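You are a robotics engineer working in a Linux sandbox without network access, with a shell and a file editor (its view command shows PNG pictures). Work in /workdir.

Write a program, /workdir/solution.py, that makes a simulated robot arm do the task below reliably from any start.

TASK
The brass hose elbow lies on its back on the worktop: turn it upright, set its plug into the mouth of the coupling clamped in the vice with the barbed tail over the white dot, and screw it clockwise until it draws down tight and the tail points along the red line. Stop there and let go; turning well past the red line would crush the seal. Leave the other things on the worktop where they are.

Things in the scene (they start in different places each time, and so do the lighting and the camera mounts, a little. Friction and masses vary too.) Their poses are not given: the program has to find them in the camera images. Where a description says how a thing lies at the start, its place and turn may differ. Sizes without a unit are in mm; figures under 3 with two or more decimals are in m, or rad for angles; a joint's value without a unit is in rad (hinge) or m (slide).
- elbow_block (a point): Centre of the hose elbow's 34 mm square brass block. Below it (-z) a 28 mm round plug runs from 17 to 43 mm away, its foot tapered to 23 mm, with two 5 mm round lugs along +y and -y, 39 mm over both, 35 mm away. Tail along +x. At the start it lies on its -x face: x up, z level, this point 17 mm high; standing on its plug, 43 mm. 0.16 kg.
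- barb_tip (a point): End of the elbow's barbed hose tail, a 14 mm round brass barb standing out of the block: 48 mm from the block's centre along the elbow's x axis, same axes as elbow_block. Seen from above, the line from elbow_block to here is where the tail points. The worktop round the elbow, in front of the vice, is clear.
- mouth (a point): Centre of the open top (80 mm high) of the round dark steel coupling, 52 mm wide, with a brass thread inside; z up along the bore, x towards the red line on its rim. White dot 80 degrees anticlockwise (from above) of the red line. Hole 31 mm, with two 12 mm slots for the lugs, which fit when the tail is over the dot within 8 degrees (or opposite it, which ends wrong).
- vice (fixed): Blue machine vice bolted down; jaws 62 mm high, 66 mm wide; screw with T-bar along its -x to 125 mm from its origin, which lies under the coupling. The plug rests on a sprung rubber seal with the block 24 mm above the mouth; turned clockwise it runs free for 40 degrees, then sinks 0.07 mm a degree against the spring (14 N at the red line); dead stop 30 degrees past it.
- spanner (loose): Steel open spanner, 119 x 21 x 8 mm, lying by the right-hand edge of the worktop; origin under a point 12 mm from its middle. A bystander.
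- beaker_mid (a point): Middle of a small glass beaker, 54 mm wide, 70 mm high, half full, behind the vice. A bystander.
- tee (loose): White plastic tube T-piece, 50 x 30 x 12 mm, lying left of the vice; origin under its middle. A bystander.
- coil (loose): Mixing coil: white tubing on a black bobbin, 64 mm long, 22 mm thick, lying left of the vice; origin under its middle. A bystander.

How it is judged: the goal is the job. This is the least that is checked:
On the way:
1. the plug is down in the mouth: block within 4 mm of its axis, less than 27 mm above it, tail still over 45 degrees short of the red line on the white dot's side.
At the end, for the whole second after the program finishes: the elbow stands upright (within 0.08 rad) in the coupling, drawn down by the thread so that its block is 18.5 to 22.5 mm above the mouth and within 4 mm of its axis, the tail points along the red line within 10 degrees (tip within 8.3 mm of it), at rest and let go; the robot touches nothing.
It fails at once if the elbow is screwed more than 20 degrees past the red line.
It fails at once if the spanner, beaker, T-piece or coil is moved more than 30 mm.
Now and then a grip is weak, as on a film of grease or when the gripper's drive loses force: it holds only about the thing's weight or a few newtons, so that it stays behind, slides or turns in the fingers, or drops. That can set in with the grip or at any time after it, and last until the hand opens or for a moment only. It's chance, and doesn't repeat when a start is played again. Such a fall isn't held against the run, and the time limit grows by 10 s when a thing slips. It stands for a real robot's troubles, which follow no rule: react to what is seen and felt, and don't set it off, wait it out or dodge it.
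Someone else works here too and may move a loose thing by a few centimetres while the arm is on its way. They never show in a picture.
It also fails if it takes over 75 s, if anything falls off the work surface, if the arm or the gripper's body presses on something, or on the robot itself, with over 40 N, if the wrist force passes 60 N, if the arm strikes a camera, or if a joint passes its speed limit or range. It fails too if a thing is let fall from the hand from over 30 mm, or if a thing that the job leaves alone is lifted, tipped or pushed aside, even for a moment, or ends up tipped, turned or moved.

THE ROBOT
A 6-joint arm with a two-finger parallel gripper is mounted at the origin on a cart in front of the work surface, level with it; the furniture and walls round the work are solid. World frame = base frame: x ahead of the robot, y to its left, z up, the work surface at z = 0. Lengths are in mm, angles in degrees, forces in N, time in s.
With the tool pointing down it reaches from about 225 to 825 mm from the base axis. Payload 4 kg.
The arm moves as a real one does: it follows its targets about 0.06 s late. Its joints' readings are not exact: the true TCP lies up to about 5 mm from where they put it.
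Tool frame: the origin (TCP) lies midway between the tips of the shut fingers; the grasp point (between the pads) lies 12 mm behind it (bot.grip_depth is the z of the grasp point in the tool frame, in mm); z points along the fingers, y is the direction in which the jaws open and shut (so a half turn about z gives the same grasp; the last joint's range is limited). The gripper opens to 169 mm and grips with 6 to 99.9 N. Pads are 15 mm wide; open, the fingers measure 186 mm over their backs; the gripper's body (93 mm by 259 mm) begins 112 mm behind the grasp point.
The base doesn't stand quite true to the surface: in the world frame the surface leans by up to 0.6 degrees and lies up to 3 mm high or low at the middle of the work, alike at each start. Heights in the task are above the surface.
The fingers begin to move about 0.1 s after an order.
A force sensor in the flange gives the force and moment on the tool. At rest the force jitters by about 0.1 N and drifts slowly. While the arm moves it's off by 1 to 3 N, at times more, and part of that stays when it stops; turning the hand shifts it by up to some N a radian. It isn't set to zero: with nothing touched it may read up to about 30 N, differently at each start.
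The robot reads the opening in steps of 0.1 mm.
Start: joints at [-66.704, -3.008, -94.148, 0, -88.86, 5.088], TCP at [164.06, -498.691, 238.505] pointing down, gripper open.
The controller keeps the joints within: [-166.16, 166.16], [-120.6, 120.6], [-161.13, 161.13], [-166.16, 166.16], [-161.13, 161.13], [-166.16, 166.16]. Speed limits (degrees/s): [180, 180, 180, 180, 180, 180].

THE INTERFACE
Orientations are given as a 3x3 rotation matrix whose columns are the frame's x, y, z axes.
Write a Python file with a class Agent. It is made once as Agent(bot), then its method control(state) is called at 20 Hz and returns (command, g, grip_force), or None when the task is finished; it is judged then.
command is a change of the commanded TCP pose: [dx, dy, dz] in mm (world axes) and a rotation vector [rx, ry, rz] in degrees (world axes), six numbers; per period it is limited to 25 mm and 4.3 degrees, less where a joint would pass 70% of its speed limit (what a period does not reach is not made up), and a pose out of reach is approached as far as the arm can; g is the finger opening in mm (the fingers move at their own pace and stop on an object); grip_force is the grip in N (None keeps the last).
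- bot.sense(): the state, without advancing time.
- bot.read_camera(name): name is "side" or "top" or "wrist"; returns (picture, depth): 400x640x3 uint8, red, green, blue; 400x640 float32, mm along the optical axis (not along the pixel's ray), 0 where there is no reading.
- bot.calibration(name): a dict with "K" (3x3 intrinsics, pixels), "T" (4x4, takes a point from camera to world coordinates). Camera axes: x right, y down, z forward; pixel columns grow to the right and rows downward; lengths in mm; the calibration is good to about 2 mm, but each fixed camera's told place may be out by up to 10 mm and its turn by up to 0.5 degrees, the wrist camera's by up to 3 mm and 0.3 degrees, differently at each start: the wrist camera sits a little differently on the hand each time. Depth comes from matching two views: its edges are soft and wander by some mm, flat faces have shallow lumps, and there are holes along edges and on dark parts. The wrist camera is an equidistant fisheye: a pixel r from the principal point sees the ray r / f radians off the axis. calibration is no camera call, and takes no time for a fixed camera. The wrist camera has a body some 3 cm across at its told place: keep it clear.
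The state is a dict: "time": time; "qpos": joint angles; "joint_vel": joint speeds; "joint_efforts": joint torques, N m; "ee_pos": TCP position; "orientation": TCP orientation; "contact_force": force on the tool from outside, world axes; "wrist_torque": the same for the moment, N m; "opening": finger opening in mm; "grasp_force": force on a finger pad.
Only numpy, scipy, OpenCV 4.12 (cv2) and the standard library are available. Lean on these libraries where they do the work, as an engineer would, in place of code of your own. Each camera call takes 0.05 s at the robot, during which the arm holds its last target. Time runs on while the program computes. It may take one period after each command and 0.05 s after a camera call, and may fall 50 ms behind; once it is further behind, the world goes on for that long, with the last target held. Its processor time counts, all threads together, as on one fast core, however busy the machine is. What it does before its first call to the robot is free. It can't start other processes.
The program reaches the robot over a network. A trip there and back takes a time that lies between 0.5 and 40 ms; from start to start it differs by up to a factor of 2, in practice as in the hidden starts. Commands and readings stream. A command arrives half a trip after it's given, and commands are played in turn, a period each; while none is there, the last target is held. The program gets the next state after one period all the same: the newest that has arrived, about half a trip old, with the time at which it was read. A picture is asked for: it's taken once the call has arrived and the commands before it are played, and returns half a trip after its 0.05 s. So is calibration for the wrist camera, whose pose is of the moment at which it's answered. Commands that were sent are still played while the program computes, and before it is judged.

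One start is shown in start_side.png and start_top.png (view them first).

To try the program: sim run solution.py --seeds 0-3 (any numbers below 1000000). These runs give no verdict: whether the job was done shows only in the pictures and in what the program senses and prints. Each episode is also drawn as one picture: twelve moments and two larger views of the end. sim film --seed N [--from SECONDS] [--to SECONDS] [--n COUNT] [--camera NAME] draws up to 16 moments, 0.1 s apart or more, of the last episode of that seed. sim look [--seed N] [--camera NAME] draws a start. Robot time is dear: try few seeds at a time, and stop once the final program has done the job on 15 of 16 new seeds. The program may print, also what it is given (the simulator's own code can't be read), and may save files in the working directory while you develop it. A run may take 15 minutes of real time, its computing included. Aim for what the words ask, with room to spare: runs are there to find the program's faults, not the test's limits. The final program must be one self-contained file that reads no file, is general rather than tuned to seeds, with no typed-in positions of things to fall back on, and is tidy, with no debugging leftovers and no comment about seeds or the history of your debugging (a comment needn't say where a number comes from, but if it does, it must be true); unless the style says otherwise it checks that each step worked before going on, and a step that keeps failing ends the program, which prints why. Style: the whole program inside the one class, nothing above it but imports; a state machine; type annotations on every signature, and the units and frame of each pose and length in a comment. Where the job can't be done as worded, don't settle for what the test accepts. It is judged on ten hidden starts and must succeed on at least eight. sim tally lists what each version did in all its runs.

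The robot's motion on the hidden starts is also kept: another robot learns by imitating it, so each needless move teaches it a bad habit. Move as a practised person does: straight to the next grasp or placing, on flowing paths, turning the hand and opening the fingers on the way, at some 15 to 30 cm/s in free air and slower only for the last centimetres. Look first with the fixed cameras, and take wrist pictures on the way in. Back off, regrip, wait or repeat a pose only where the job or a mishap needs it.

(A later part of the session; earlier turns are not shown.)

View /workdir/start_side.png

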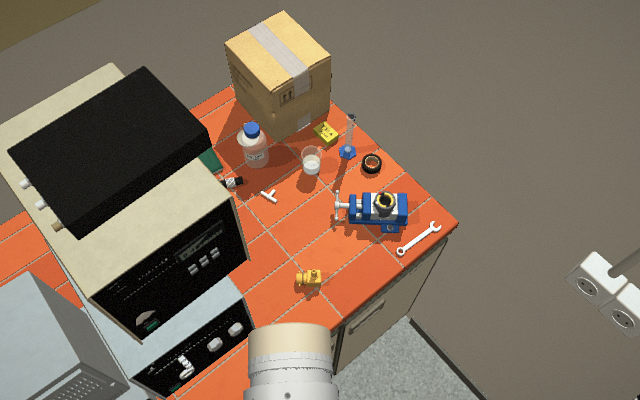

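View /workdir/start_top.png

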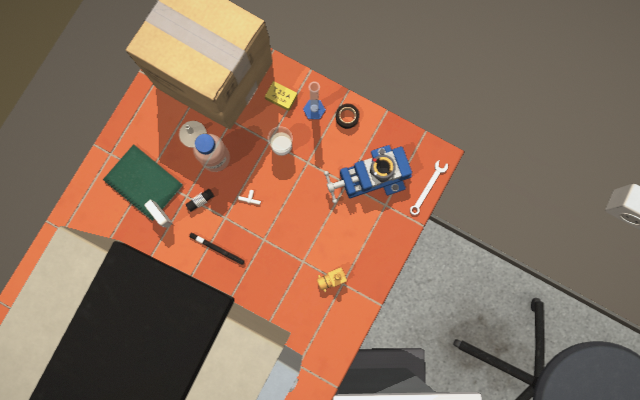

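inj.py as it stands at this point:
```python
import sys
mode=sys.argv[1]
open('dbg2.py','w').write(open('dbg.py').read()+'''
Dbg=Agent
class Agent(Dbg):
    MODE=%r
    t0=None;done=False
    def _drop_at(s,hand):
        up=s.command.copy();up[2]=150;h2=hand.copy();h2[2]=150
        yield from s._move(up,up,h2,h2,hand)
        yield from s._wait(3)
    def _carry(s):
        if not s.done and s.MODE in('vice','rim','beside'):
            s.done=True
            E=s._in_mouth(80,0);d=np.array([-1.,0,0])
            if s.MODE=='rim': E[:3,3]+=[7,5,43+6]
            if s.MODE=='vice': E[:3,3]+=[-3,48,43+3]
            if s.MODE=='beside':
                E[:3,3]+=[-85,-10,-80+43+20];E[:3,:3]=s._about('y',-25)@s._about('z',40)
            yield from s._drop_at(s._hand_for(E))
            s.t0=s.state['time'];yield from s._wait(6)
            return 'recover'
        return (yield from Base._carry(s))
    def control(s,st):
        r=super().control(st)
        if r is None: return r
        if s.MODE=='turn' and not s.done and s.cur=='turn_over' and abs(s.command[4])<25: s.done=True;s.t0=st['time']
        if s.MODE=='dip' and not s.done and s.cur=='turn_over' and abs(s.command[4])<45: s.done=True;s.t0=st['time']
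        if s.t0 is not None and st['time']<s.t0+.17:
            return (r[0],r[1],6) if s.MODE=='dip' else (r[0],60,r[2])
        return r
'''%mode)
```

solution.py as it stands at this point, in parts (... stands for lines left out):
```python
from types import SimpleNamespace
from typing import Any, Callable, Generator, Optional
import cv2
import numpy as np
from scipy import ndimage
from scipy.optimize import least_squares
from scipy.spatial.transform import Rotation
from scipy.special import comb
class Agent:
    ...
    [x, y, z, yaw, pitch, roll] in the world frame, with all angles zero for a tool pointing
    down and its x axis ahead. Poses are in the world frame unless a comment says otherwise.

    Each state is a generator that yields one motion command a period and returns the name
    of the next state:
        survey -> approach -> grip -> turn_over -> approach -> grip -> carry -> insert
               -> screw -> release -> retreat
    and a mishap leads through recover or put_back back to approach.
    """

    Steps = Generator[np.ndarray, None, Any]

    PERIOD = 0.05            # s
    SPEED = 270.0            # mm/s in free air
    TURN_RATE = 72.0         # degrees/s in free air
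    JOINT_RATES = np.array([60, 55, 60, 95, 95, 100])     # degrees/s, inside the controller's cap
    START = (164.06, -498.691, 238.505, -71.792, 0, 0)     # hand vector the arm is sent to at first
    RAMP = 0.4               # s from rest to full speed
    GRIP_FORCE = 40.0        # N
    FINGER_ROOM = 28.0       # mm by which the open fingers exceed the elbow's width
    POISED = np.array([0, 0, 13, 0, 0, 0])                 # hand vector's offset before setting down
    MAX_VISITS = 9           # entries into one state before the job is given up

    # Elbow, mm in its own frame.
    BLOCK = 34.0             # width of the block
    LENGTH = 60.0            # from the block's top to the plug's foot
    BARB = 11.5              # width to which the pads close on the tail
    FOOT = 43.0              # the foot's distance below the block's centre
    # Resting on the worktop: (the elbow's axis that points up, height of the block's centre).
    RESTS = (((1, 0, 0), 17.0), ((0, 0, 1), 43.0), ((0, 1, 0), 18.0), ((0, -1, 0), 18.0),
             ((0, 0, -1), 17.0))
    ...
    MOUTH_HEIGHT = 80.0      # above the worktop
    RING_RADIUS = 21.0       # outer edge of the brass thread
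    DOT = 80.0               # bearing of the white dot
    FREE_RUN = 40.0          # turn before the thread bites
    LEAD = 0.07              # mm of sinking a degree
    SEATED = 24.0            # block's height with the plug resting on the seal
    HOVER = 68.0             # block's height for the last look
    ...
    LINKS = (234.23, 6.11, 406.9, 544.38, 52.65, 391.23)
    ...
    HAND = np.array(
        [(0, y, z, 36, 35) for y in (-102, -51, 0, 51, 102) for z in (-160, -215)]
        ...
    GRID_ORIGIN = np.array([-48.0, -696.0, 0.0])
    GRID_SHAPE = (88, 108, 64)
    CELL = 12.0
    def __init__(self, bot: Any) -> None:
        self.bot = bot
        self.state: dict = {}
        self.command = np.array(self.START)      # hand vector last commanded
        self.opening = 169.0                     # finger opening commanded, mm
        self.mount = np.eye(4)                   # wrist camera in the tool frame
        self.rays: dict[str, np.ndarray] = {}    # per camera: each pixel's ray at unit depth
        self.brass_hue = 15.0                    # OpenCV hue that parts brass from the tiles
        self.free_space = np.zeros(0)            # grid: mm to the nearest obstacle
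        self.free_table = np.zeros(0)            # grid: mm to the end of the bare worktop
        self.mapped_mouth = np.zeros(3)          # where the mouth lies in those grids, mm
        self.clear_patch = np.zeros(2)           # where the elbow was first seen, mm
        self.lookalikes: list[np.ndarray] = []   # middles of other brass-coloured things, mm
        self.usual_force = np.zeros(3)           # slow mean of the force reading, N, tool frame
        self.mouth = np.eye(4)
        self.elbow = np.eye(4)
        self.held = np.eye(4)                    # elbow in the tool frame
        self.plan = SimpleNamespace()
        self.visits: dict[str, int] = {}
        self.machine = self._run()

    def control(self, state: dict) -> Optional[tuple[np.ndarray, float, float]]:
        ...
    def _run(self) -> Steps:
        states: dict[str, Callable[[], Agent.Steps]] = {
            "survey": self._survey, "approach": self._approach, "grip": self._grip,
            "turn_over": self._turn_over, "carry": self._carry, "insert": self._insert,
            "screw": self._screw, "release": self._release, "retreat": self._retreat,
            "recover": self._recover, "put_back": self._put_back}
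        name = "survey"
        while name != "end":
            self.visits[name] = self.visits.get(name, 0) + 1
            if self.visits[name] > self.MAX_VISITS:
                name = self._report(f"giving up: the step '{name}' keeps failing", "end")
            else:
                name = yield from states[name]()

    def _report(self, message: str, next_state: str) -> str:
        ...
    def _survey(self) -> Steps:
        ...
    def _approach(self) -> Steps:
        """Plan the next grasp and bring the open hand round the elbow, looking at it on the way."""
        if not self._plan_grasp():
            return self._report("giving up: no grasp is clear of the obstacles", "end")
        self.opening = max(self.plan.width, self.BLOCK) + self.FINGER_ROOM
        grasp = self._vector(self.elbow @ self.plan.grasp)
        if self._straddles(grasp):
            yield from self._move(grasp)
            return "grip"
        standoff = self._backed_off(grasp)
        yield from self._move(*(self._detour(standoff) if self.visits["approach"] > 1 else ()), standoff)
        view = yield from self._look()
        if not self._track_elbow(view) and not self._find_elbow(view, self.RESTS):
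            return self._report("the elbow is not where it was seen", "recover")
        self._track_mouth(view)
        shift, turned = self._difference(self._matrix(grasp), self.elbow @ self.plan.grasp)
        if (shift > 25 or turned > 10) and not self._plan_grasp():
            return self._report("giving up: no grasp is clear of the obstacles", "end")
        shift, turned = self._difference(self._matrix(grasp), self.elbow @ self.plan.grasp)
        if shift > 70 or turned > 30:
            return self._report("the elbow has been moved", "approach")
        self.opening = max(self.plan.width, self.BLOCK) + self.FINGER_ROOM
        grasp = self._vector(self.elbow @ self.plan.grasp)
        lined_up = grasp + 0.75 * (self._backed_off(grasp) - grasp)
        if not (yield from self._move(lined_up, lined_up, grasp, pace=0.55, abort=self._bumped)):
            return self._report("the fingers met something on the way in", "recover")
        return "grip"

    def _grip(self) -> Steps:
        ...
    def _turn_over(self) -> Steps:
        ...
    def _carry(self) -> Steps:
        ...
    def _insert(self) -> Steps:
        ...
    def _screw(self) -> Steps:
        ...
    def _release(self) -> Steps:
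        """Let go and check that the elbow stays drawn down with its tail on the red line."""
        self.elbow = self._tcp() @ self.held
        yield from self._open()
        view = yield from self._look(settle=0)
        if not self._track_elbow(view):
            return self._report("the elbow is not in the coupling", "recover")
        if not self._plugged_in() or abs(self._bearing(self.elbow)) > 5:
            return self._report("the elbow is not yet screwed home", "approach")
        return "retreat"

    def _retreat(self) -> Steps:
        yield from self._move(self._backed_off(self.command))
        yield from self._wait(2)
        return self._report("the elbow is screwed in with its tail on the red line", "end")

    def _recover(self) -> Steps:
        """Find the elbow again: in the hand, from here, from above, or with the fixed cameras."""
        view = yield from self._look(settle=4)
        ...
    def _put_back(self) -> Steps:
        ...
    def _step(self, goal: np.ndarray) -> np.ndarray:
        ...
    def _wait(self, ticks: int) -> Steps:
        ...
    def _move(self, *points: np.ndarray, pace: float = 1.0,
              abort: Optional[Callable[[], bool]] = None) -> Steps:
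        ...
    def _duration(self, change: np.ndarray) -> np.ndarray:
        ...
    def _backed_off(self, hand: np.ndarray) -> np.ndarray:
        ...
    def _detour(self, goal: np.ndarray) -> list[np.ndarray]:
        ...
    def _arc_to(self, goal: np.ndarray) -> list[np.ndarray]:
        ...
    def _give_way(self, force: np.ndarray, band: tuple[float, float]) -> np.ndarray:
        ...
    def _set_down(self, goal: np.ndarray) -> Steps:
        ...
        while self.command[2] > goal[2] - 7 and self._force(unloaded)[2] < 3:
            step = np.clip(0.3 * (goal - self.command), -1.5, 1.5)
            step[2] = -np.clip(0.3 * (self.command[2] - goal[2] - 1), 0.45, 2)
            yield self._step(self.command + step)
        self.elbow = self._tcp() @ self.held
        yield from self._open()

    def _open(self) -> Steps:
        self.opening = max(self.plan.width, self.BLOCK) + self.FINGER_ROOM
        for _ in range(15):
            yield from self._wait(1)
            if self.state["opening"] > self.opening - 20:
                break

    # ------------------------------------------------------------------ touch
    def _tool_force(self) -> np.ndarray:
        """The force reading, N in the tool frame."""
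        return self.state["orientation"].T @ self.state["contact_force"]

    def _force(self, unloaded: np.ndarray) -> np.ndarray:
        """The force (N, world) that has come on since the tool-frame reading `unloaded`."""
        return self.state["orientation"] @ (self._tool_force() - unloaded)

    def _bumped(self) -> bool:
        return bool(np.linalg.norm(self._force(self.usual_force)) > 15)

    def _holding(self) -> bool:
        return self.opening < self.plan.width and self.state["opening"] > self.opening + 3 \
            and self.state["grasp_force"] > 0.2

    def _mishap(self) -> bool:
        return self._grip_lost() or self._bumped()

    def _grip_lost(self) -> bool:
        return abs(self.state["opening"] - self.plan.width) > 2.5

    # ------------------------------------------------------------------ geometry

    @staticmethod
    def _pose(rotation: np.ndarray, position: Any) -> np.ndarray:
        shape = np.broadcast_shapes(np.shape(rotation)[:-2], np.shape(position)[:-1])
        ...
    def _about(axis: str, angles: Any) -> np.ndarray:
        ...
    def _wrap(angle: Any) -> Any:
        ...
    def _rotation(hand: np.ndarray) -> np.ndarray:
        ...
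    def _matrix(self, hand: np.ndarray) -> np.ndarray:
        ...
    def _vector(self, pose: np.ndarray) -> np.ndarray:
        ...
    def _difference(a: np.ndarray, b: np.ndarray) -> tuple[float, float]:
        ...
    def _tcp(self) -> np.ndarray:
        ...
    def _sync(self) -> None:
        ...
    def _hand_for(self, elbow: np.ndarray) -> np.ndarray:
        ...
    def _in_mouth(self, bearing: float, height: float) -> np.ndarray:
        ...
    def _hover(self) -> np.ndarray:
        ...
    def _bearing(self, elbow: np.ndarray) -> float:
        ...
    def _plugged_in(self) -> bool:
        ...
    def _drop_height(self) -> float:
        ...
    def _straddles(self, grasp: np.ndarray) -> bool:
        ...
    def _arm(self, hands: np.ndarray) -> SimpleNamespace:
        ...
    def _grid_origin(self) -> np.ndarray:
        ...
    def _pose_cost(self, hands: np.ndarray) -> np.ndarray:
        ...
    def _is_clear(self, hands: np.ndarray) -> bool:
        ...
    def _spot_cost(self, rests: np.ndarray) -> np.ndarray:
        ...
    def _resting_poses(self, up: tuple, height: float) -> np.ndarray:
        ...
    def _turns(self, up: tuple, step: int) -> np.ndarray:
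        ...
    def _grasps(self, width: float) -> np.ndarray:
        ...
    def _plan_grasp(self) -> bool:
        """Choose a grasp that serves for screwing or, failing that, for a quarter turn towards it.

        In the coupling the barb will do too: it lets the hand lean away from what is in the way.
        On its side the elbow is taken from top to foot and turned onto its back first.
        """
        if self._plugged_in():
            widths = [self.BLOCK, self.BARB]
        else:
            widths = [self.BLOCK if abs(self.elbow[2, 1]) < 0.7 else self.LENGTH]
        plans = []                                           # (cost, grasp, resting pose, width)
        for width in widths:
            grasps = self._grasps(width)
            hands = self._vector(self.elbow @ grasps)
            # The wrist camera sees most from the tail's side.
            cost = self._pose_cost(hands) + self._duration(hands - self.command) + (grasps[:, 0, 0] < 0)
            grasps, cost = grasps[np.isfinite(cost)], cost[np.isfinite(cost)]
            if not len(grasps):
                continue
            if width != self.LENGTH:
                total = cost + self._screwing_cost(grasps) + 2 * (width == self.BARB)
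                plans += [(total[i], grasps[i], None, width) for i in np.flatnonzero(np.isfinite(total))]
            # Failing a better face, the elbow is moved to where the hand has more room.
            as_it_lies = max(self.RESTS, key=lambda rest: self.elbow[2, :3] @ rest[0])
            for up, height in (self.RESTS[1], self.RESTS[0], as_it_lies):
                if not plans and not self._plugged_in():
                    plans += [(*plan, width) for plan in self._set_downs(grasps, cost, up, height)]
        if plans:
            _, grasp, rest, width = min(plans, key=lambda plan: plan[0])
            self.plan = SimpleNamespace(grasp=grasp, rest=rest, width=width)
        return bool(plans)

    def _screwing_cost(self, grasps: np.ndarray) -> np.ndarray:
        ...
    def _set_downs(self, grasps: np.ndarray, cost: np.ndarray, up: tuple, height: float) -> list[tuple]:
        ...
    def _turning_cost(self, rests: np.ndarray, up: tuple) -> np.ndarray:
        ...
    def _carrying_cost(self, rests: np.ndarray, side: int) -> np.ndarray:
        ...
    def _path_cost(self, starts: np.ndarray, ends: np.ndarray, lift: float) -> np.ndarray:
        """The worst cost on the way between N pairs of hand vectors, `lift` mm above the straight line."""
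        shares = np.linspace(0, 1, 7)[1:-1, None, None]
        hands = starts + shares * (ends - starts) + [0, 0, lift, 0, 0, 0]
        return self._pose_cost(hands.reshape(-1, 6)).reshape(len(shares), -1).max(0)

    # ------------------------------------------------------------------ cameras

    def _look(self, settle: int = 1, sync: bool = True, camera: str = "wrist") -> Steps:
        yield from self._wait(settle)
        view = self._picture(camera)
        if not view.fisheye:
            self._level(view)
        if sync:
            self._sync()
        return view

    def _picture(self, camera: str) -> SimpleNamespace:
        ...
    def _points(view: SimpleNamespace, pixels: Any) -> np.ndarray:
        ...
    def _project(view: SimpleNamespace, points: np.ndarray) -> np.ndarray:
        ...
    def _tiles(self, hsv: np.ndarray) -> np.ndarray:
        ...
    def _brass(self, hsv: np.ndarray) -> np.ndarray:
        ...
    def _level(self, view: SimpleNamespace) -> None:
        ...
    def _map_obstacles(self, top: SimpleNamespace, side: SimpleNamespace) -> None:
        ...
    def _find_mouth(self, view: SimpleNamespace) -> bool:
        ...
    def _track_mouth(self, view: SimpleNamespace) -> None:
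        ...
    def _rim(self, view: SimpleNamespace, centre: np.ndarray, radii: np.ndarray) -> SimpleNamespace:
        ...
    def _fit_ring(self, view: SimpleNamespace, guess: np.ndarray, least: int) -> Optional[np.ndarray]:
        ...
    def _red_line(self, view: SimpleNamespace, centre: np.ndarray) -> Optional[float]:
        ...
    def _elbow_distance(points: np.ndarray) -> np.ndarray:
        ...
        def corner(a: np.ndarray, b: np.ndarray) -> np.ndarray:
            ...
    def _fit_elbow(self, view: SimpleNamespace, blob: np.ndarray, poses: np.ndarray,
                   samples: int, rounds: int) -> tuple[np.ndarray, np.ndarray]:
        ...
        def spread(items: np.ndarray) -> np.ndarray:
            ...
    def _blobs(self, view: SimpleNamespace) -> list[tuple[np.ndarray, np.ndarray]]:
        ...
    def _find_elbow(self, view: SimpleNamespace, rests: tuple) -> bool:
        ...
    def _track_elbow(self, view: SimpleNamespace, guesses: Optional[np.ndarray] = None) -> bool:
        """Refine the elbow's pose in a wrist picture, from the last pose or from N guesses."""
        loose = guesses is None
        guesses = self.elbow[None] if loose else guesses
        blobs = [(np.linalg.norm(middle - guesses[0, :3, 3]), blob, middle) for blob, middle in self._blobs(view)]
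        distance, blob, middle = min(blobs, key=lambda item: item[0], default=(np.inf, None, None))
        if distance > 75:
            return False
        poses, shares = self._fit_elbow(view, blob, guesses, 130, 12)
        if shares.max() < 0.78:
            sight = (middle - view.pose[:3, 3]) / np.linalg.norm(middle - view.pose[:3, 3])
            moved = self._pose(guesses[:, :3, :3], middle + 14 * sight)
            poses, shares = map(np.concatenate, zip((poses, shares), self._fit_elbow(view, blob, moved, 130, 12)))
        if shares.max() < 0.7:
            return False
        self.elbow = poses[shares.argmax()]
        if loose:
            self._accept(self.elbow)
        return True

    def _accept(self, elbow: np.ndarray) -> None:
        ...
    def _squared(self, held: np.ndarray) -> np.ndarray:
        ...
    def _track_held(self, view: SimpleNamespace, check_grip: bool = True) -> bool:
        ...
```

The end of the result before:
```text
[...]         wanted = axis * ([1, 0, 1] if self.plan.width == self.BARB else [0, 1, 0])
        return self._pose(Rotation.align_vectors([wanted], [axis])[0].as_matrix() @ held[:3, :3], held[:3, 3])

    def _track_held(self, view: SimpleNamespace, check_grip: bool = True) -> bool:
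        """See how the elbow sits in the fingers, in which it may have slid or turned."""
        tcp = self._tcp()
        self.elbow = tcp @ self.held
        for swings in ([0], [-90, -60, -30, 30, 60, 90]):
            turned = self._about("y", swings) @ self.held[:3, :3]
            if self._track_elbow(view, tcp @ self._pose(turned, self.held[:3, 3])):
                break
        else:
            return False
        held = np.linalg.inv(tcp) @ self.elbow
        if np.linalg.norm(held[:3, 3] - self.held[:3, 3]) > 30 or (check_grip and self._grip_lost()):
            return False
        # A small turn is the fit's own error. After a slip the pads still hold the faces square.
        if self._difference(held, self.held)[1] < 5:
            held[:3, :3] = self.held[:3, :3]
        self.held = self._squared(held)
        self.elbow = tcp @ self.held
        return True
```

```bash
cd /workdir; python3 - <<'E'
s=open('solution.py').read()
def R(a,b):
    global s
    assert s.count(a)==1,(s.count(a),a)
    s=s.replace(a,b)
def S(a,b,new):
    global s
    i=s.index(a);j=s.index(b,i);s=s[:i]+new+s[j:]
S("    PERIOD = 0.05","    # Elbow, mm",'''    PERIOD = 0.05            # s
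    SPEED = 270.0            # mm/s in free air
    TURN_RATE = 72.0         # degrees/s in free air
    RAMP = 0.4               # s from rest to full speed
    GRIP_FORCE = 40.0        # N
    FINGER_ROOM = 28.0       # mm by which the open fingers exceed the elbow's width
    MAX_VISITS = 9           # entries into one state before the job is given up
    JOINT_RATES = np.array([60, 55, 60, 95, 95, 100])      # degrees/s, inside the controller's cap
    START = (164.06, -498.691, 238.505, -71.792, 0, 0)     # hand vector of the arm's start pose
    POISED = np.array([0, 0, 13, 0, 0, 0])                 # hand vector's offset before setting down

''')
S("        self.mount = np.eye(4)","        self.visits",'''        self.mount = np.eye(4)                   # wrist camera's pose in the tool frame
        self.rays: dict[str, tuple] = {}         # per camera: each pixel's ray at unit depth, and K
        self.brass_hue = 15.0                    # OpenCV hue that parts brass from the tiles
        self.free_space = np.zeros(0)            # grid: mm to the nearest obstacle
        self.free_table = np.zeros(0)            # grid: mm to the end of the bare worktop
        self.mapped_mouth = np.zeros(3)          # where the mouth lies in those grids, world, mm
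        self.clear_patch = np.zeros(2)           # where the elbow was first seen, world, mm
        self.lookalikes: list[np.ndarray] = []   # middles of other brass-coloured things, world, mm
        self.usual_force = np.zeros(3)           # slow mean of the force reading, tool frame, N
        self.mouth = np.eye(4)                   # mouth's pose, world
        self.elbow = np.eye(4)                   # elbow's pose, world
        self.held = np.eye(4)                    # gripped elbow's pose in the tool frame
        # grasp: TCP pose in the elbow's frame; rest: elbow's pose to set it down in (world), or
        # None if it goes to the coupling; width, opening: the fingers shut on it and open, mm.
        self.plan = SimpleNamespace()
''')
s=s.replace("self.opening = max(self.plan.width, self.BLOCK) + self.FINGER_ROOM","self.opening = self.plan.opening")
R("self.plan = SimpleNamespace(grasp=grasp, rest=rest, width=width)","""self.plan = SimpleNamespace(grasp=grasp, rest=rest, width=width,
                                        opening=max(width, self.BLOCK) + self.FINGER_ROOM)""")
R("abs(self._bearing(self.elbow)) > 5","abs(self._bearing(self.elbow)) > 6")
R('''    and a mishap leads through recover or put_back back to approach.
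''','''    Where the wall stops the hand short of the red line, release leads back to approach and the
    turn is finished with a grip on the tail. A mishap leads to approach by recover or put_back.
''')
R("        blobs = [(np.linalg.norm(middle - guesses[0, :3, 3]), blob, middle) for blob, middle in self._blobs(view)]",
"        blobs = [(np.linalg.norm(middle - guesses[0, :3, 3]), blob, middle)\n                 for blob, middle in self._blobs(view)]")
R("            poses, shares = map(np.concatenate, zip((poses, shares), self._fit_elbow(view, blob, moved, 130, 12)))",
"            poses, shares = self._fit_elbow(view, blob, np.concatenate([guesses, moved]), 130, 12)")
R('''    def _retreat(self) -> Steps:
''','''    def _retreat(self) -> Steps:
        """Draw the open hand clear of the elbow."""
''')
R('''camera: str = "wrist") -> Steps:
''','''camera: str = "wrist") -> Steps:
        """Let the arm settle for so many periods and return a picture; no `sync` while it presses."""
''')
R('''    def _open(self) -> Steps:
''','''    def _open(self) -> Steps:
        """Open the fingers and wait until they are off the elbow."""
''')
R('''    def _bumped(self) -> bool:
''','''    def _bumped(self) -> bool:
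        """Whether the force has jumped by more than the sensor's error in motion explains."""
''')
R('''        return self.opening < self.plan.width and self.state["opening"] > self.opening + 3 \\
            and self.state["grasp_force"] > 0.2
''','''        """Whether the closed fingers press on something, however it sits."""
        return (self.opening < self.plan.width and self.state["opening"] > self.opening + 3
                and self.state["grasp_force"] > 0.2)
''')
R('''    def _grip_lost(self) -> bool:
''','''    def _grip_lost(self) -> bool:
        """Whether the fingers are not, or no longer, shut on the planned part of the elbow."""
''')
open('solution.py','w').write(s)
i=open('inj.py').read()
i=i.replace("    def control(s,st):","""    def _insert(s):
        if s.MODE=='miss' and not s.done:
            s.done=True;s.mouth[:3,3]+=[5,5,0]
        return (yield from Base._insert(s))
    def control(s,st):""")
open('inj.py','w').write(i)
E
awk 'length>112{print FILENAME": "FNR": "length}' solution.py; python3 -m pyflakes solution.py 2>&1 | head -3
python3 dev.py; show(){ grep -vE "drawn|^1 run|printed|ring.*80\. \]" | cut -c1-210; }
sim run dbg.py --seeds 20 | show; python3 inj.py miss; sim run dbg2.py --seeds 115 | show; sed -n '/def _screw(/,/def _carrying_cost/p' solution.py | head -330
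```

```text
solution.py: 986: 115
seed 20: ran (38.06 s, 0.65 s of it while the program computed)
  peaks (forces smoothed over 0.04 s; joint_speed as a share of its limit): {'wrist_N': 14.45, 'joint_speed': 0.58}; upsets: ['elbow was moved 26 mm at 2.6 s']
    [0.00 survey] tag r3918_2138
      fit 0.99 [468.8  98.1  17. ] up [57.3  0.  -0. ] hand [-470.3 -474.   222.1] brg 160.8 dm [-176.1   48.3  -63. ] [0.12 approach] 
      plan 0.08s 34.0 [ 470.2  104.9   15.  -101.6   60.    -0. ] [0.] [530.   60.   36.1  -0.  -30.   -0. ] [0.] 
      fit 0.34 [450.9  96.5  28.4] up [ 53.8 -18.2   7.7] hand [25.4 16.1 50.5] brg -59.8 dm [-194.1   46.8  -51.6] 
      fit 0.97 [447.6 126.8  22.3] up [57.3 -0.2  0.4] hand [16.2 25.3 78.7] brg -21.1 dm [-197.3   77.1  -57.7] 
      plan 0.07s 34.0 [ 449.   133.6   20.3 -101.9   60.    -0. ] [0.] [530.   60.   36.1  -0.  -30.   -0. ] [0.] [4.75 grip] 
      fit 0.92 [447.  126.1  21.2] up [57.3  0.5  0.1] hand [ 3.   0.4 -7.2] brg -132.1 dm [-197.9   76.3  -58.8] [5.22 turn_over] 
      fit 0.98 [462.3 113.7  31.5] up [56.5 -0.5  9.8] hand [20.4  1.3  2.1] brg -33.6 dm [-182.7   63.9  -48.5] 5.8 s: the elbow has slipped
    [5.83 recover] 
      fit 0.98 [459.9 111.   29.8] up [56.9 -0.   6.9] hand [20.2  1.4  3. ] brg -36.9 dm [-185.    61.3  -50.2] [6.10 put_back] [9.60 approach] 
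      plan 0.00s 34.0 [529.5  60.   38.2  -0.  -25.    0. ] [0.] [646.1  50.5  96.7  30.4 -25.   -0. ] [0.1 0.  0. ] [10.25 grip] 
      fit 0.38 [532.2  60.9  36.6] up [22.2 37.6 37.1] hand [ 2.9 -1.5  1.7] brg 43.7 dm [-112.8   11.1  -43.4] 
      fit 0.55 [496.5  59.9  28.5] up [23.5 -1.9 52.2] hand [-32.8  -0.6  -6.1] brg 44.2 dm [-148.4   10.1  -51.5] 10.4 s: the elbow is not between the fingers
    [10.37 recover] 
      fit 0.55 [765.2 376.   50.7] up [-27.4  -3.9 -50.2] hand [ 218.9 -316.6   87.9] brg 38.7 dm [120.2 326.3 -29.3] 
      fit 0.00 [653.4  58.2  63.8] up [57.3  0.   0. ] hand [123.4   1.4  28.9] brg -130.4 dm [  8.4   8.4 -16.2] 
      fit 0.97 [476.6   3.4  18.8] up [ -0.5 -57.2  -2.6] hand [ 12.8  57.4 197.1] brg 11.4 dm [-168.3  -46.4  -61.2] [12.17 approach] 
      plan 0.08s 60.0 [488.1  11.3  12.5 -39.7 -30.5   3.1] [2.8] [ 506.4   63.3   13.  -105.    60.    -0. ] [0.] 
      fit 0.97 [478.2   0.8  17.7] up [  0.1 -57.3  -2.4] hand [-16.7  17.   76.4] brg 10.9 dm [-166.7  -49.   -62.3]  | ring [641.7  56.6  77.5] [15.11 grip] 
      fit 0.93 [478.5   0.6  18.2] up [  0.2 -57.2  -2.6] hand [ 0.2 12.4 -8.5] brg 10.7 dm [-163.1  -56.   -59.3]  | ring [642.   56.   78.2] [15.57 turn_over] 
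      fit 0.93 [490.2  60.   29.1] up [57.3 -0.4  0.1] hand [ 0.8 14.4 -8.2] brg -70.7 dm [-151.8    4.   -49.1] [18.89 approach] 
      plan 0.05s 34.0 [493.9  59.8  17.  165.1  29.9  -0. ] [1.] [526.3  71.   37.2  75.  -60.   -0. ] [0.] 
      fit 0.98 [491.   58.2  17. ] up [57.3 -0.1 -0.3] hand [20.2 -2.5 81.3] brg 22.2 dm [-151.     2.2  -61.2]  | ring None [24.55 grip] 
      fit 0.96 [490.9  58.   17.2] up [57.3 -0.2 -0.5] hand [ 1.   0.3 -6.6] brg 7.1 dm [-151.1    1.9  -61. ] [25.02 turn_over] 
      fit 0.94 [526.2  65.6  53.5] up [ 1.3  0.1 57.3] hand [ 0.8  1.2 -6.5] brg 124.6 dm [-115.8    9.6  -24.7] [28.53 approach] 
      plan 0.01s 34.0 [526.3  67.8  39.6  75.2 -25.1  -0.2] [0.] [643.2  56.7  95.   30.4 -25.   -0. ] [0.1 0.  0. ] [29.43 grip] 
      fit 0.94 [524.6  66.4  45.5] up [ 0.4  0.2 57.3] hand [ 1.2  1.2 -8.4] brg 124.8 dm [-117.4   10.4  -32.7]  | ring [644.6  59.9  81.2] [29.90 carry] 
      fit 0.90 [620.4  44.  151.6] up [-0.5 -1.4 57.3] hand [ 2.1  1.2 -6. ] brg 80.1 dm [-24.2 -15.9  70.4]  | ring [641.7  59.   79.4] [31.42 insert] 
      fit 0.93 [641.9  59.  103.8] up [ 0.4  0.4 57.3] hand [ 2.1  1.3 -6.1] brg 80.0 dm [ 0.2 -0.  24.4] [33.58 screw] [35.63 release] 
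      fit 0.90 [641.8  58.8 102. ] up [-1.2  0.3 57.3] hand [ 2.6  2.  -8. ] brg 0.6 dm [ 0.2 -0.2 22.6] [35.89 retreat] 36.7 s: the elbow is screwed in with its tail on the red line
seed 115: ran (20.85 s, 0.36 s of it while the program computed)
  peaks (forces smoothed over 0.04 s; joint_speed as a share of its limit): {'wrist_N': 12.53, 'joint_speed': 0.55}
    [0.00 survey] tag r3654_2016
      fit 0.99 [411.7 105.8  17. ] up [57.3 -0.  -0. ] hand [-495.5 -422.1  222. ] brg 135.8 dm [-225.1   44.9  -63. ] [0.12 approach] 
      plan 0.08s 34.0 [414.6 112.1  15.   64.8 -60.    0. ] [0.] [454.6  58.6  36.1  45.   30.   -0. ] [0.] 
      fit 0.98 [418.8 114.8  20.6] up [57.3  0.3 -0.6] hand [-22.6   4.6  68. ] brg -173.4 dm [-217.9   53.9  -59.4]  | ring [645.9  70.8  82.4] [4.49 grip] 
      fit 0.97 [418.1 113.8  19.3] up [57.3  0.5 -0.8] hand [-3.7 -0.4 -7.5] brg -168.7 dm [-227.9   43.   -63.1]  | ring [644.1  68.9  82. ] [4.96 turn_over] 
      fit 0.94 [455.3  59.2  54.2] up [ 1.2 -0.5 57.3] hand [-3.   0.3 -6.4] brg -40.8 dm [-188.8   -9.7  -27.8] [8.32 approach] 
      plan 0.01s 34.0 [455.   59.   33.3  45.   25.    0. ] [0.] [645.4  68.5  98.8 164.1  25.   -0. ] [0.  0.  0.1] [8.72 grip] 
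      fit 0.97 [456.8  60.6  40.2] up [ 0.4  0.5 57.3] hand [-0.7 -0.1 -7.8] brg -39.7 dm [-187.3   -8.3  -41.8]  | ring [637.7  61.1  76.2] [9.19 carry] 
      fit 0.96 [637.2  60.9 146.3] up [-0.8 -0.2 57.3] hand [-0.7  0.5 -7.9] brg 78.5 dm [-0.4 -0.2 70. ]  | ring [637.2  63.6  74. ] [11.66 insert] 
      fit 0.88 [644.5  68.5 117. ] up [ 0.1  0.2 57.3] hand [ -3.2   0.4 -11.4] brg 78.1 dm [ 2.2 -0.1 43.1] 13.6 s: the plug did not go into the mouth
    [13.57 carry] 
      fit 0.88 [642.   68.4 141.2] up [ 0.2 -0.3 57.3] hand [ -3.3   0.4 -11.4] brg 78.1 dm [-0.2 -0.2 67.2]  | ring [637.2  63.7  74.4] [14.19 insert] 
      fit 0.97 [637.3  63.4  97.3] up [ 0.6  1.1 57.3] hand [ -3.2   0.1 -11.2] brg 82.5 dm [ 0.1 -0.3 22.9] [16.22 screw] [18.42 release] 
      fit 0.97 [637.9  62.5  96.8] up [-0.4  2.5 57.2] hand [ -5.6   1.4 -13.1] brg 0.3 dm [ 0.7 -1.1 22.4] [18.68 retreat] 19.5 s: the elbow is screwed in with its tail on the red line
    def _screw(self) -> Steps:
        """Turn the elbow about its plug to the red line, or as far as there is room for the hand."""
        start, stop = self._bearing(self.elbow), 0.0
        trials = np.linspace(start, 0, 20)
        costs = self._pose_cost(np.array([self._hand_for(self._in_mouth(at, self.SEATED)) for at in trials]))
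        if not np.isfinite(costs).all():
            stop = trials[max(np.argmax(costs > 4) - 1, 0)]
        ticks = max(int(1.5 * abs(start - stop) / 60 / self.PERIOD), 8)
        progress = np.linspace(0, 1, ticks + 1)
        bearings = start + (stop - start) * progress ** 2 * (3 - 2 * progress)
        heights = self.LEAD * np.minimum(bearings, self.DOT - self.FREE_RUN)
        # The pads centre the elbow between them, whatever the camera makes of it.
        block = self.held[:3, 3] * [1, 0, 1]                 # mm, tool frame
        unloaded = self._tool_force()
        no_torque = self.state["wrist_torque"][2]
        for turn, sink in zip(np.diff(bearings), np.diff(heights)):
            if self._grip_lost():
                return self._report("the grip gave way while screwing", "release")
            if abs(self.state["wrist_torque"][2] - no_torque) > 1.5:
                return self._report("the thread jams", "release")
            goal = self.command + [0, 0, sink, turn, 0, 0]
            goal[:3] += (self._rotation(self.command) - self._rotation(goal)) @ block
            yield self._step(goal + self._give_way(self._force(unloaded), (-6, 6)))
        yield from self._wait(2)
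        return "release"

    def _release(self) -> Steps:
        """Let go and check that the elbow stays drawn down with its tail on the red line."""
        self.elbow = self._tcp() @ self.held
        yield from self._open()
        view = yield from self._look(settle=0)
        if not self._track_elbow(view):
            return self._report("the elbow is not in the coupling", "recover")
        if not self._plugged_in() or abs(self._bearing(self.elbow)) > 6:
            return self._report("the elbow is not yet screwed home", "approach")
        return "retreat"

    def _retreat(self) -> Steps:
        """Draw the open hand clear of the elbow."""
        yield from self._move(self._backed_off(self.command))
        yield from self._wait(2)
        return self._report("the elbow is screwed in with its tail on the red line", "end")

    def _recover(self) -> Steps:
        """Find the elbow again: in the hand, from here, from above, or with the fixed cameras."""
        view = yield from self._look(settle=4)
        if self._holding():
            self._track_held(view, check_grip=False)
            if self._drop_height() > 12:
                return "put_back"
        yield from self._open()
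        view = yield from self._look(settle=3)
        if self._track_elbow(view) or self._find_elbow(view, self.RESTS):
            return "approach"
        clear = self._backed_off(self.command)
        # The gripper hides what lies behind the fingers, so the lookout is drawn back that way.
        behind = self._about("z", clear[3])[:2, 0] * -45
        lookout = np.array([*clear[:2] + behind, 215, clear[3], 0, 0])
        if not self._is_clear(lookout):
            lookout[:2] = clear[:2]
        aside = np.array([*self._about("z", -35)[:2, :2] @ clear[:2] * 0.75, 215, clear[3] - 35, 0, 0])
        for path, cameras in (([clear, clear, lookout], ("wrist", "top", "side")), ([aside], ("top", "side"))):
            if self._is_clear(path[-1]):
                yield from self._move(*path)
            for camera in cameras:
                view = yield from self._look(camera=camera)
                if self._find_elbow(view, self.RESTS):
                    return "approach"
        return self._report("giving up: the elbow is nowhere to be seen", "end")

    def _put_back(self) -> Steps:
        """Set an elbow that sits badly in the hand down on the worktop for a fresh grasp."""
        rests = np.concatenate([self._resting_poses(up, height) for up, height in self.RESTS])
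        goals = self._hand_for(rests)
        cost = self._pose_cost(goals) + self._spot_cost(rests) + self._duration(goals - self.command)
        cost += 3 * (rests[:, 2, 2] < 0.9) + 3 * (rests[:, 2, 0] + rests[:, 2, 2] < 0.9)
        if not np.isfinite(cost.min()):
            return self._report("giving up: there is nowhere to set the elbow down", "end")
        goal = goals[cost.argmin()]
        yield from self._move(*self._arc_to(goal), goal + self.POISED, pace=0.7,
                              abort=lambda: self._bumped() or not self._holding())
        if not self._holding() or np.linalg.norm(self.command[:3] - goal[:3]) > 35:
            return self._report("the elbow could not be put back", "recover")
        yield from self._set_down(goal)
        return "approach"

    # ------------------------------------------------------------------ motion

    def _step(self, goal: np.ndarray) -> np.ndarray:
        """The command that takes the commanded TCP to a nearby hand vector."""
        turn = Rotation.from_matrix(self._rotation(goal) @ self._rotation(self.command).T)
        step = np.append(goal[:3] - self.command[:3], turn.as_rotvec(degrees=True))
        self.command = goal
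        return step

    def _wait(self, ticks: int) -> Steps:
        for _ in range(ticks):
            yield np.zeros(6)

    def _move(self, *points: np.ndarray, pace: float = 1.0,
              abort: Optional[Callable[[], bool]] = None) -> Steps:
        """Follow the Bezier curve with these control hand vectors; False if it was aborted."""
        degree = len(points)
        u, k = np.linspace(0, 1, 100)[:, None], np.arange(degree + 1)
        path = (comb(degree, k) * u ** k * (1 - u) ** (degree - k)) @ np.array([self.command, *points])
        joint_time = (np.abs(np.diff(self._arm(path).joints, axis=0)) / self.JOINT_RATES).max(1)
        along = np.append(0, np.cumsum(
            np.maximum(self._duration(np.diff(path, axis=0)) / pace, joint_time) + 1e-9))
        ramp = min(self.RAMP, np.sqrt(along[-1] * self.RAMP))
        ticks = max(int(np.ceil((max(along[-1] * self.RAMP / ramp, ramp) + ramp) / self.PERIOD)), 3)
        times = (np.arange(ticks) + 0.5) * self.PERIOD
        speed = np.sin(np.pi / 2 * np.minimum(np.minimum(times, times[::-1]) / ramp, 1)) ** 2
        for at in np.cumsum(speed) / speed.sum() * along[-1]:
            if abort is not None and abort():
                return False
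            yield self._step(np.array([np.interp(at, along, column) for column in path.T]))
        return True

    def _duration(self, change: np.ndarray) -> np.ndarray:
        """Seconds that changes of the hand vector take at full speed."""
        return np.maximum(np.linalg.norm(change[..., :3], axis=-1) / self.SPEED,
                          np.linalg.norm(change[..., 3:], axis=-1) / self.TURN_RATE)

    def _backed_off(self, hand: np.ndarray) -> np.ndarray:
        """The hand vector drawn back along the fingers and raised, clear of the elbow."""
        return hand + np.append(-50 * self._rotation(hand)[:, 2] + [0, 0, 36], [0, 0, 0])

    def _detour(self, goal: np.ndarray) -> list[np.ndarray]:
        """Control points that take the empty hand from among the work to a goal; upright for a big turn."""
        clear = self._backed_off(self.command)
        if abs(goal[3] - clear[3]) < 35 and np.linalg.norm(goal[:2] - clear[:2]) < 70:
            return [clear, clear]
        level = max(clear[2], goal[2], self.MOUTH_HEIGHT + 70) + 25
        upright = [1, 1, 1, 1, 0, 0] if abs(goal[3] - clear[3]) >= 35 else 1
        return [clear, clear] + [np.array([*hand[:2], level, *hand[3:]]) * upright for hand in (clear, goal)]

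    def _arc_to(self, goal: np.ndarray) -> list[np.ndarray]:
        """Control points that lift the held elbow over whatever lies between here and a goal."""
        line = np.linspace(self.command[:2], goal[:2], 20)
        cells = (np.column_stack([line, np.zeros(len(line))]) - self._grid_origin()).T / self.CELL
        blocked = ndimage.map_coordinates(self.free_space, cells, order=1, mode="nearest").min() < 22
        lifted, above = self.command.copy(), goal.copy()
        lifted[2] = above[2] = max(self.command[2], goal[2]) + 32
        if not blocked:
            return [lifted, above]
        lifted[2] = above[2] = max(lifted[2], self.MOUTH_HEIGHT + 90)
        return [lifted] * 3 + [above] * 3

    def _give_way(self, force: np.ndarray, band: tuple[float, float]) -> np.ndarray:
        """Change of the hand vector that eases side forces, and vertical ones outside a band (N)."""
        excess = force - np.clip(force, [-3, -3, band[0]], [3, 3, band[1]])
        return np.append(np.clip(0.02 * excess, -0.5, 0.5), [0, 0, 0])

    def _set_down(self, goal: np.ndarray) -> Steps:
        """Lower the held elbow until the worktop is felt, about at this hand vector, and let go."""
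        unloaded = self._tool_force()
        while self.command[2] > goal[2] - 7 and self._force(unloaded)[2] < 3:
            step = np.clip(0.3 * (goal - self.command), -1.5, 1.5)
            step[2] = -np.clip(0.3 * (self.command[2] - goal[2] - 1), 0.45, 2)
            yield self._step(self.command + step)
        self.elbow = self._tcp() @ self.held
        yield from self._open()

    def _open(self) -> Steps:
        """Open the fingers and wait until they are off the elbow."""
        self.opening = self.plan.opening
        for _ in range(15):
            yield from self._wait(1)
            if self.state["opening"] > self.opening - 20:
                break

    # ------------------------------------------------------------------ touch

    def _tool_force(self) -> np.ndarray:
        """The force reading, N in the tool frame."""
        return self.state["orientation"].T @ self.state["contact_force"]

    def _force(self, unloaded: np.ndarray) -> np.ndarray:
        """The force (N, world) that has come on since the tool-frame reading `unloaded`."""
        return self.state["orientation"] @ (self._tool_force() - unloaded)

    def _bumped(self) -> bool:
        """Whether the force has jumped by more than the sensor's error in motion explains."""
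        return bool(np.linalg.norm(self._force(self.usual_force)) > 15)

    def _holding(self) -> bool:
        """Whether the closed fingers press on something, however it sits."""
        return (self.opening < self.plan.width and self.state["opening"] > self.opening + 3
                and self.state["grasp_force"] > 0.2)

    def _mishap(self) -> bool:
        return self._grip_lost() or self._bumped()

    def _grip_lost(self) -> bool:
        """Whether the fingers are not, or no longer, shut on the planned part of the elbow."""
        return abs(self.state["opening"] - self.plan.width) > 2.5

    # ------------------------------------------------------------------ geometry

    @staticmethod
    def _pose(rotation: np.ndarray, position: Any) -> np.ndarray:
        shape = np.broadcast_shapes(np.shape(rotation)[:-2], np.shape(position)[:-1])
        pose = np.tile(np.eye(4), (*shape, 1, 1))
        pose[..., :3, :3], pose[..., :3, 3] = rotation, position
        return pose

    @staticmethod
    def _about(axis: str, angles: Any) -> np.ndarray:
        turns = Rotation.from_euler(axis, np.reshape(angles, (-1, 1)), degrees=True)
        return turns.as_matrix().reshape(*np.shape(angles), 3, 3)

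    @staticmethod
    def _wrap(angle: Any) -> Any:
        return (angle + 180) % 360 - 180

    @staticmethod
    def _rotation(hand: np.ndarray) -> np.ndarray:
        return Rotation.from_euler("ZYX", hand[..., 3:], degrees=True).as_matrix() * [1, -1, -1]

    def _matrix(self, hand: np.ndarray) -> np.ndarray:
        return self._pose(self._rotation(hand), hand[..., :3])

    def _vector(self, pose: np.ndarray) -> np.ndarray:
        """Hand vectors of TCP poses, their yaw within half a turn of the arm's own bearing."""
        r, position = pose[..., :3, :3], pose[..., :3, 3]
        bearing = np.degrees(np.arctan2(position[..., 1], position[..., 0]))
        yaw = bearing + self._wrap(np.degrees(np.arctan2(r[..., 1, 0], r[..., 0, 0])) - bearing)
        pitch = -np.degrees(np.arcsin(np.clip(r[..., 2, 0], -1, 1)))
        roll = np.degrees(np.arctan2(-r[..., 2, 1], -r[..., 2, 2]))
        return np.concatenate([position, np.stack([yaw, pitch, roll], -1)], -1)

    @staticmethod
    def _difference(a: np.ndarray, b: np.ndarray) -> tuple[float, float]:
        """Distance (mm) and angle (degrees) between two poses."""
        turn = Rotation.from_matrix(a[:3, :3].T @ b[:3, :3]).magnitude()
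        return float(np.linalg.norm(a[:3, 3] - b[:3, 3])), float(np.degrees(turn))

    def _tcp(self) -> np.ndarray:
        return self._pose(self.state["orientation"], self.state["ee_pos"])

    def _sync(self) -> None:
        """If the resting arm is further from the commanded pose than friction explains, believe it."""
        shift, turned = self._difference(self._tcp(), self._matrix(self.command))
        if shift > 6 or turned > 1.5:
            self.command = self._vector(self._tcp())

    def _hand_for(self, elbow: np.ndarray) -> np.ndarray:
        """The hand vector that puts the held elbow into this pose."""
        return self._vector(elbow @ np.linalg.inv(self.held))

    def _in_mouth(self, bearing: float, height: float) -> np.ndarray:
        """The upright elbow's pose on the mouth's axis, its tail at a bearing from the red line."""
        return self.mouth @ self._pose(self._about("z", bearing), [0, 0, height])

    def _hover(self) -> np.ndarray:
        """The hand vector for the look over the mouth, held back if the elbow would hide the ring."""
        elbow = self._in_mouth(self.DOT, self.HOVER)
        hand = self._hand_for(elbow)
        camera = (self._matrix(hand) @ self.mount)[:3, 3] - self.mouth[:3, 3]      # mm, world axes
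        forward = self._about("z", hand[3])[:, 0]
        share = self.HOVER / camera[2]
        hand[:3] -= forward * np.clip((self.BLOCK / 2 - share * camera @ forward) / (1 - share), 0, 35)
        return hand

    def _bearing(self, elbow: np.ndarray) -> float:
        """Degrees by which the tail is short of the red line."""
        tail = self.mouth[:3, :3].T @ elbow[:3, 0]
        return float(np.degrees(np.arctan2(tail[1], tail[0])))

    def _plugged_in(self) -> bool:
        """Whether the elbow stands in the mouth, down on the seal or further."""
        offset = self.elbow[:3, 3] - self.mouth[:3, 3]
        return bool(np.linalg.norm(offset[:2]) < 12 and offset[2] < self.SEATED + 5
                    and self.elbow[2, 2] > 0.97)

    def _drop_height(self) -> float:
        """About how far (mm) the elbow would fall if let go: onto the coupling or the worktop."""
        offset = self.elbow[:3, 3] - self.mouth[:3, 3]
        floor = 0 if np.linalg.norm(offset[:2]) < 12 else -self.MOUTH_HEIGHT
        return float(offset[2] - floor - max(self.BLOCK / 2, self.FOOT * self.elbow[2, 2]))

    def _straddles(self, grasp: np.ndarray) -> bool:
        """Whether the open fingers are already either side of the faces that this grasp takes."""
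        relative = np.linalg.inv(self._matrix(grasp)) @ self._tcp()
        return bool(relative[1, 1] > 0.88 and abs(relative[1, 3]) < 8 and relative[2, 2] > 0.3
                    and abs(relative[2, 3]) < 22 and abs(relative[0, 3]) < 42)

    # ------------------------------------------------------------------ planning

    def _arm(self, hands: np.ndarray) -> SimpleNamespace:
        """For N hand vectors: spheres that cover the arm (world, mm), the joints' angles (the last
        four unsigned) and whether the arm can take up the pose."""
        height, side, upper, fore, offset, tool = self.LINKS
        r, position = self._rotation(hands), hands[:, :3]
        up = np.array([0.0, 0.0, 1.0])
        pitch_axis = np.zeros_like(position)
        for _ in range(5):
            wrist = position - tool * r[:, :, 2] + offset * pitch_axis
            reach = np.maximum(np.hypot(wrist[:, 0], wrist[:, 1]), 2 * side)
            swing = np.arctan2(wrist[:, 1], wrist[:, 0]) - np.arcsin(side / reach)
            ahead = np.stack([np.cos(swing), np.sin(swing), 0 * swing], 1)
            left = np.cross(up, ahead)
            span = np.hypot(reach, wrist[:, 2] - height)
            lean = np.arctan2(reach, wrist[:, 2] - height) - np.arccos(
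                np.clip((upper ** 2 + span ** 2 - fore ** 2) / (2 * upper * span), -1, 1))
            upper_arm = np.sin(lean)[:, None] * ahead + np.cos(lean)[:, None] * up
            joint = height * up + side * left + upper * upper_arm
            forearm = (wrist - joint) / fore
            pitch_axis = np.cross(forearm, r[:, :, 2])
            pitch_axis /= np.linalg.norm(pitch_axis, axis=1, keepdims=True) + 1e-9
        bend = np.degrees(np.arccos(np.clip(np.sum(forearm * r[:, :, 2], 1), -1, 1)))
        last = np.degrees(np.arccos(np.clip(-np.sum(pitch_axis * r[:, :, 1], 1), -1, 1)))
        twist = np.degrees(np.arccos(np.clip(np.sum(pitch_axis * left, 1), -1, 1)))
        knee = np.arccos(np.clip(np.sum(forearm * upper_arm, 1), -1, 1))
        hand = position[:, None] + self.HAND[:, :3] @ r.transpose(0, 2, 1)
        along = np.clip(np.sum((wrist[:, None] - hand) * forearm[:, None], 2), 0, fore)
        gap = np.linalg.norm(hand - wrist[:, None] + along[..., None] * forearm[:, None], axis=2)
        folded = (gap - self.HAND[:, 3])[:, self.HAND[:, 2] > -250].min(1) < 50
        links = ([(wrist + y * pitch_axis, 42) for y in (-50, 0, 40)]
                 + [(wrist - s * forearm, 35) for s in range(60, 520, 50)]
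                 + [(joint + y * left, 52) for y in (0, 50, 105)]
                 + [(joint + 68 * left - s * upper_arm, 40) for s in (80, 160, 240)])
        return SimpleNamespace(
            centres=np.concatenate([hand, np.stack([centre for centre, _ in links], 1)], 1),
            joints=np.column_stack([np.degrees([swing, lean, knee]).T, twist, bend, last]),
            radii=np.append(self.HAND[:, 3], [radius for _, radius in links]),
            wanted=np.append(self.HAND[:, 4], [45] * len(links)),
            reachable=((span > 260) & (span < 920) & (bend > 22) & (bend < 135) & (last < 164)
                       & (twist < 120) & (r[:, 2, 2] < -0.45) & ~folded))
```

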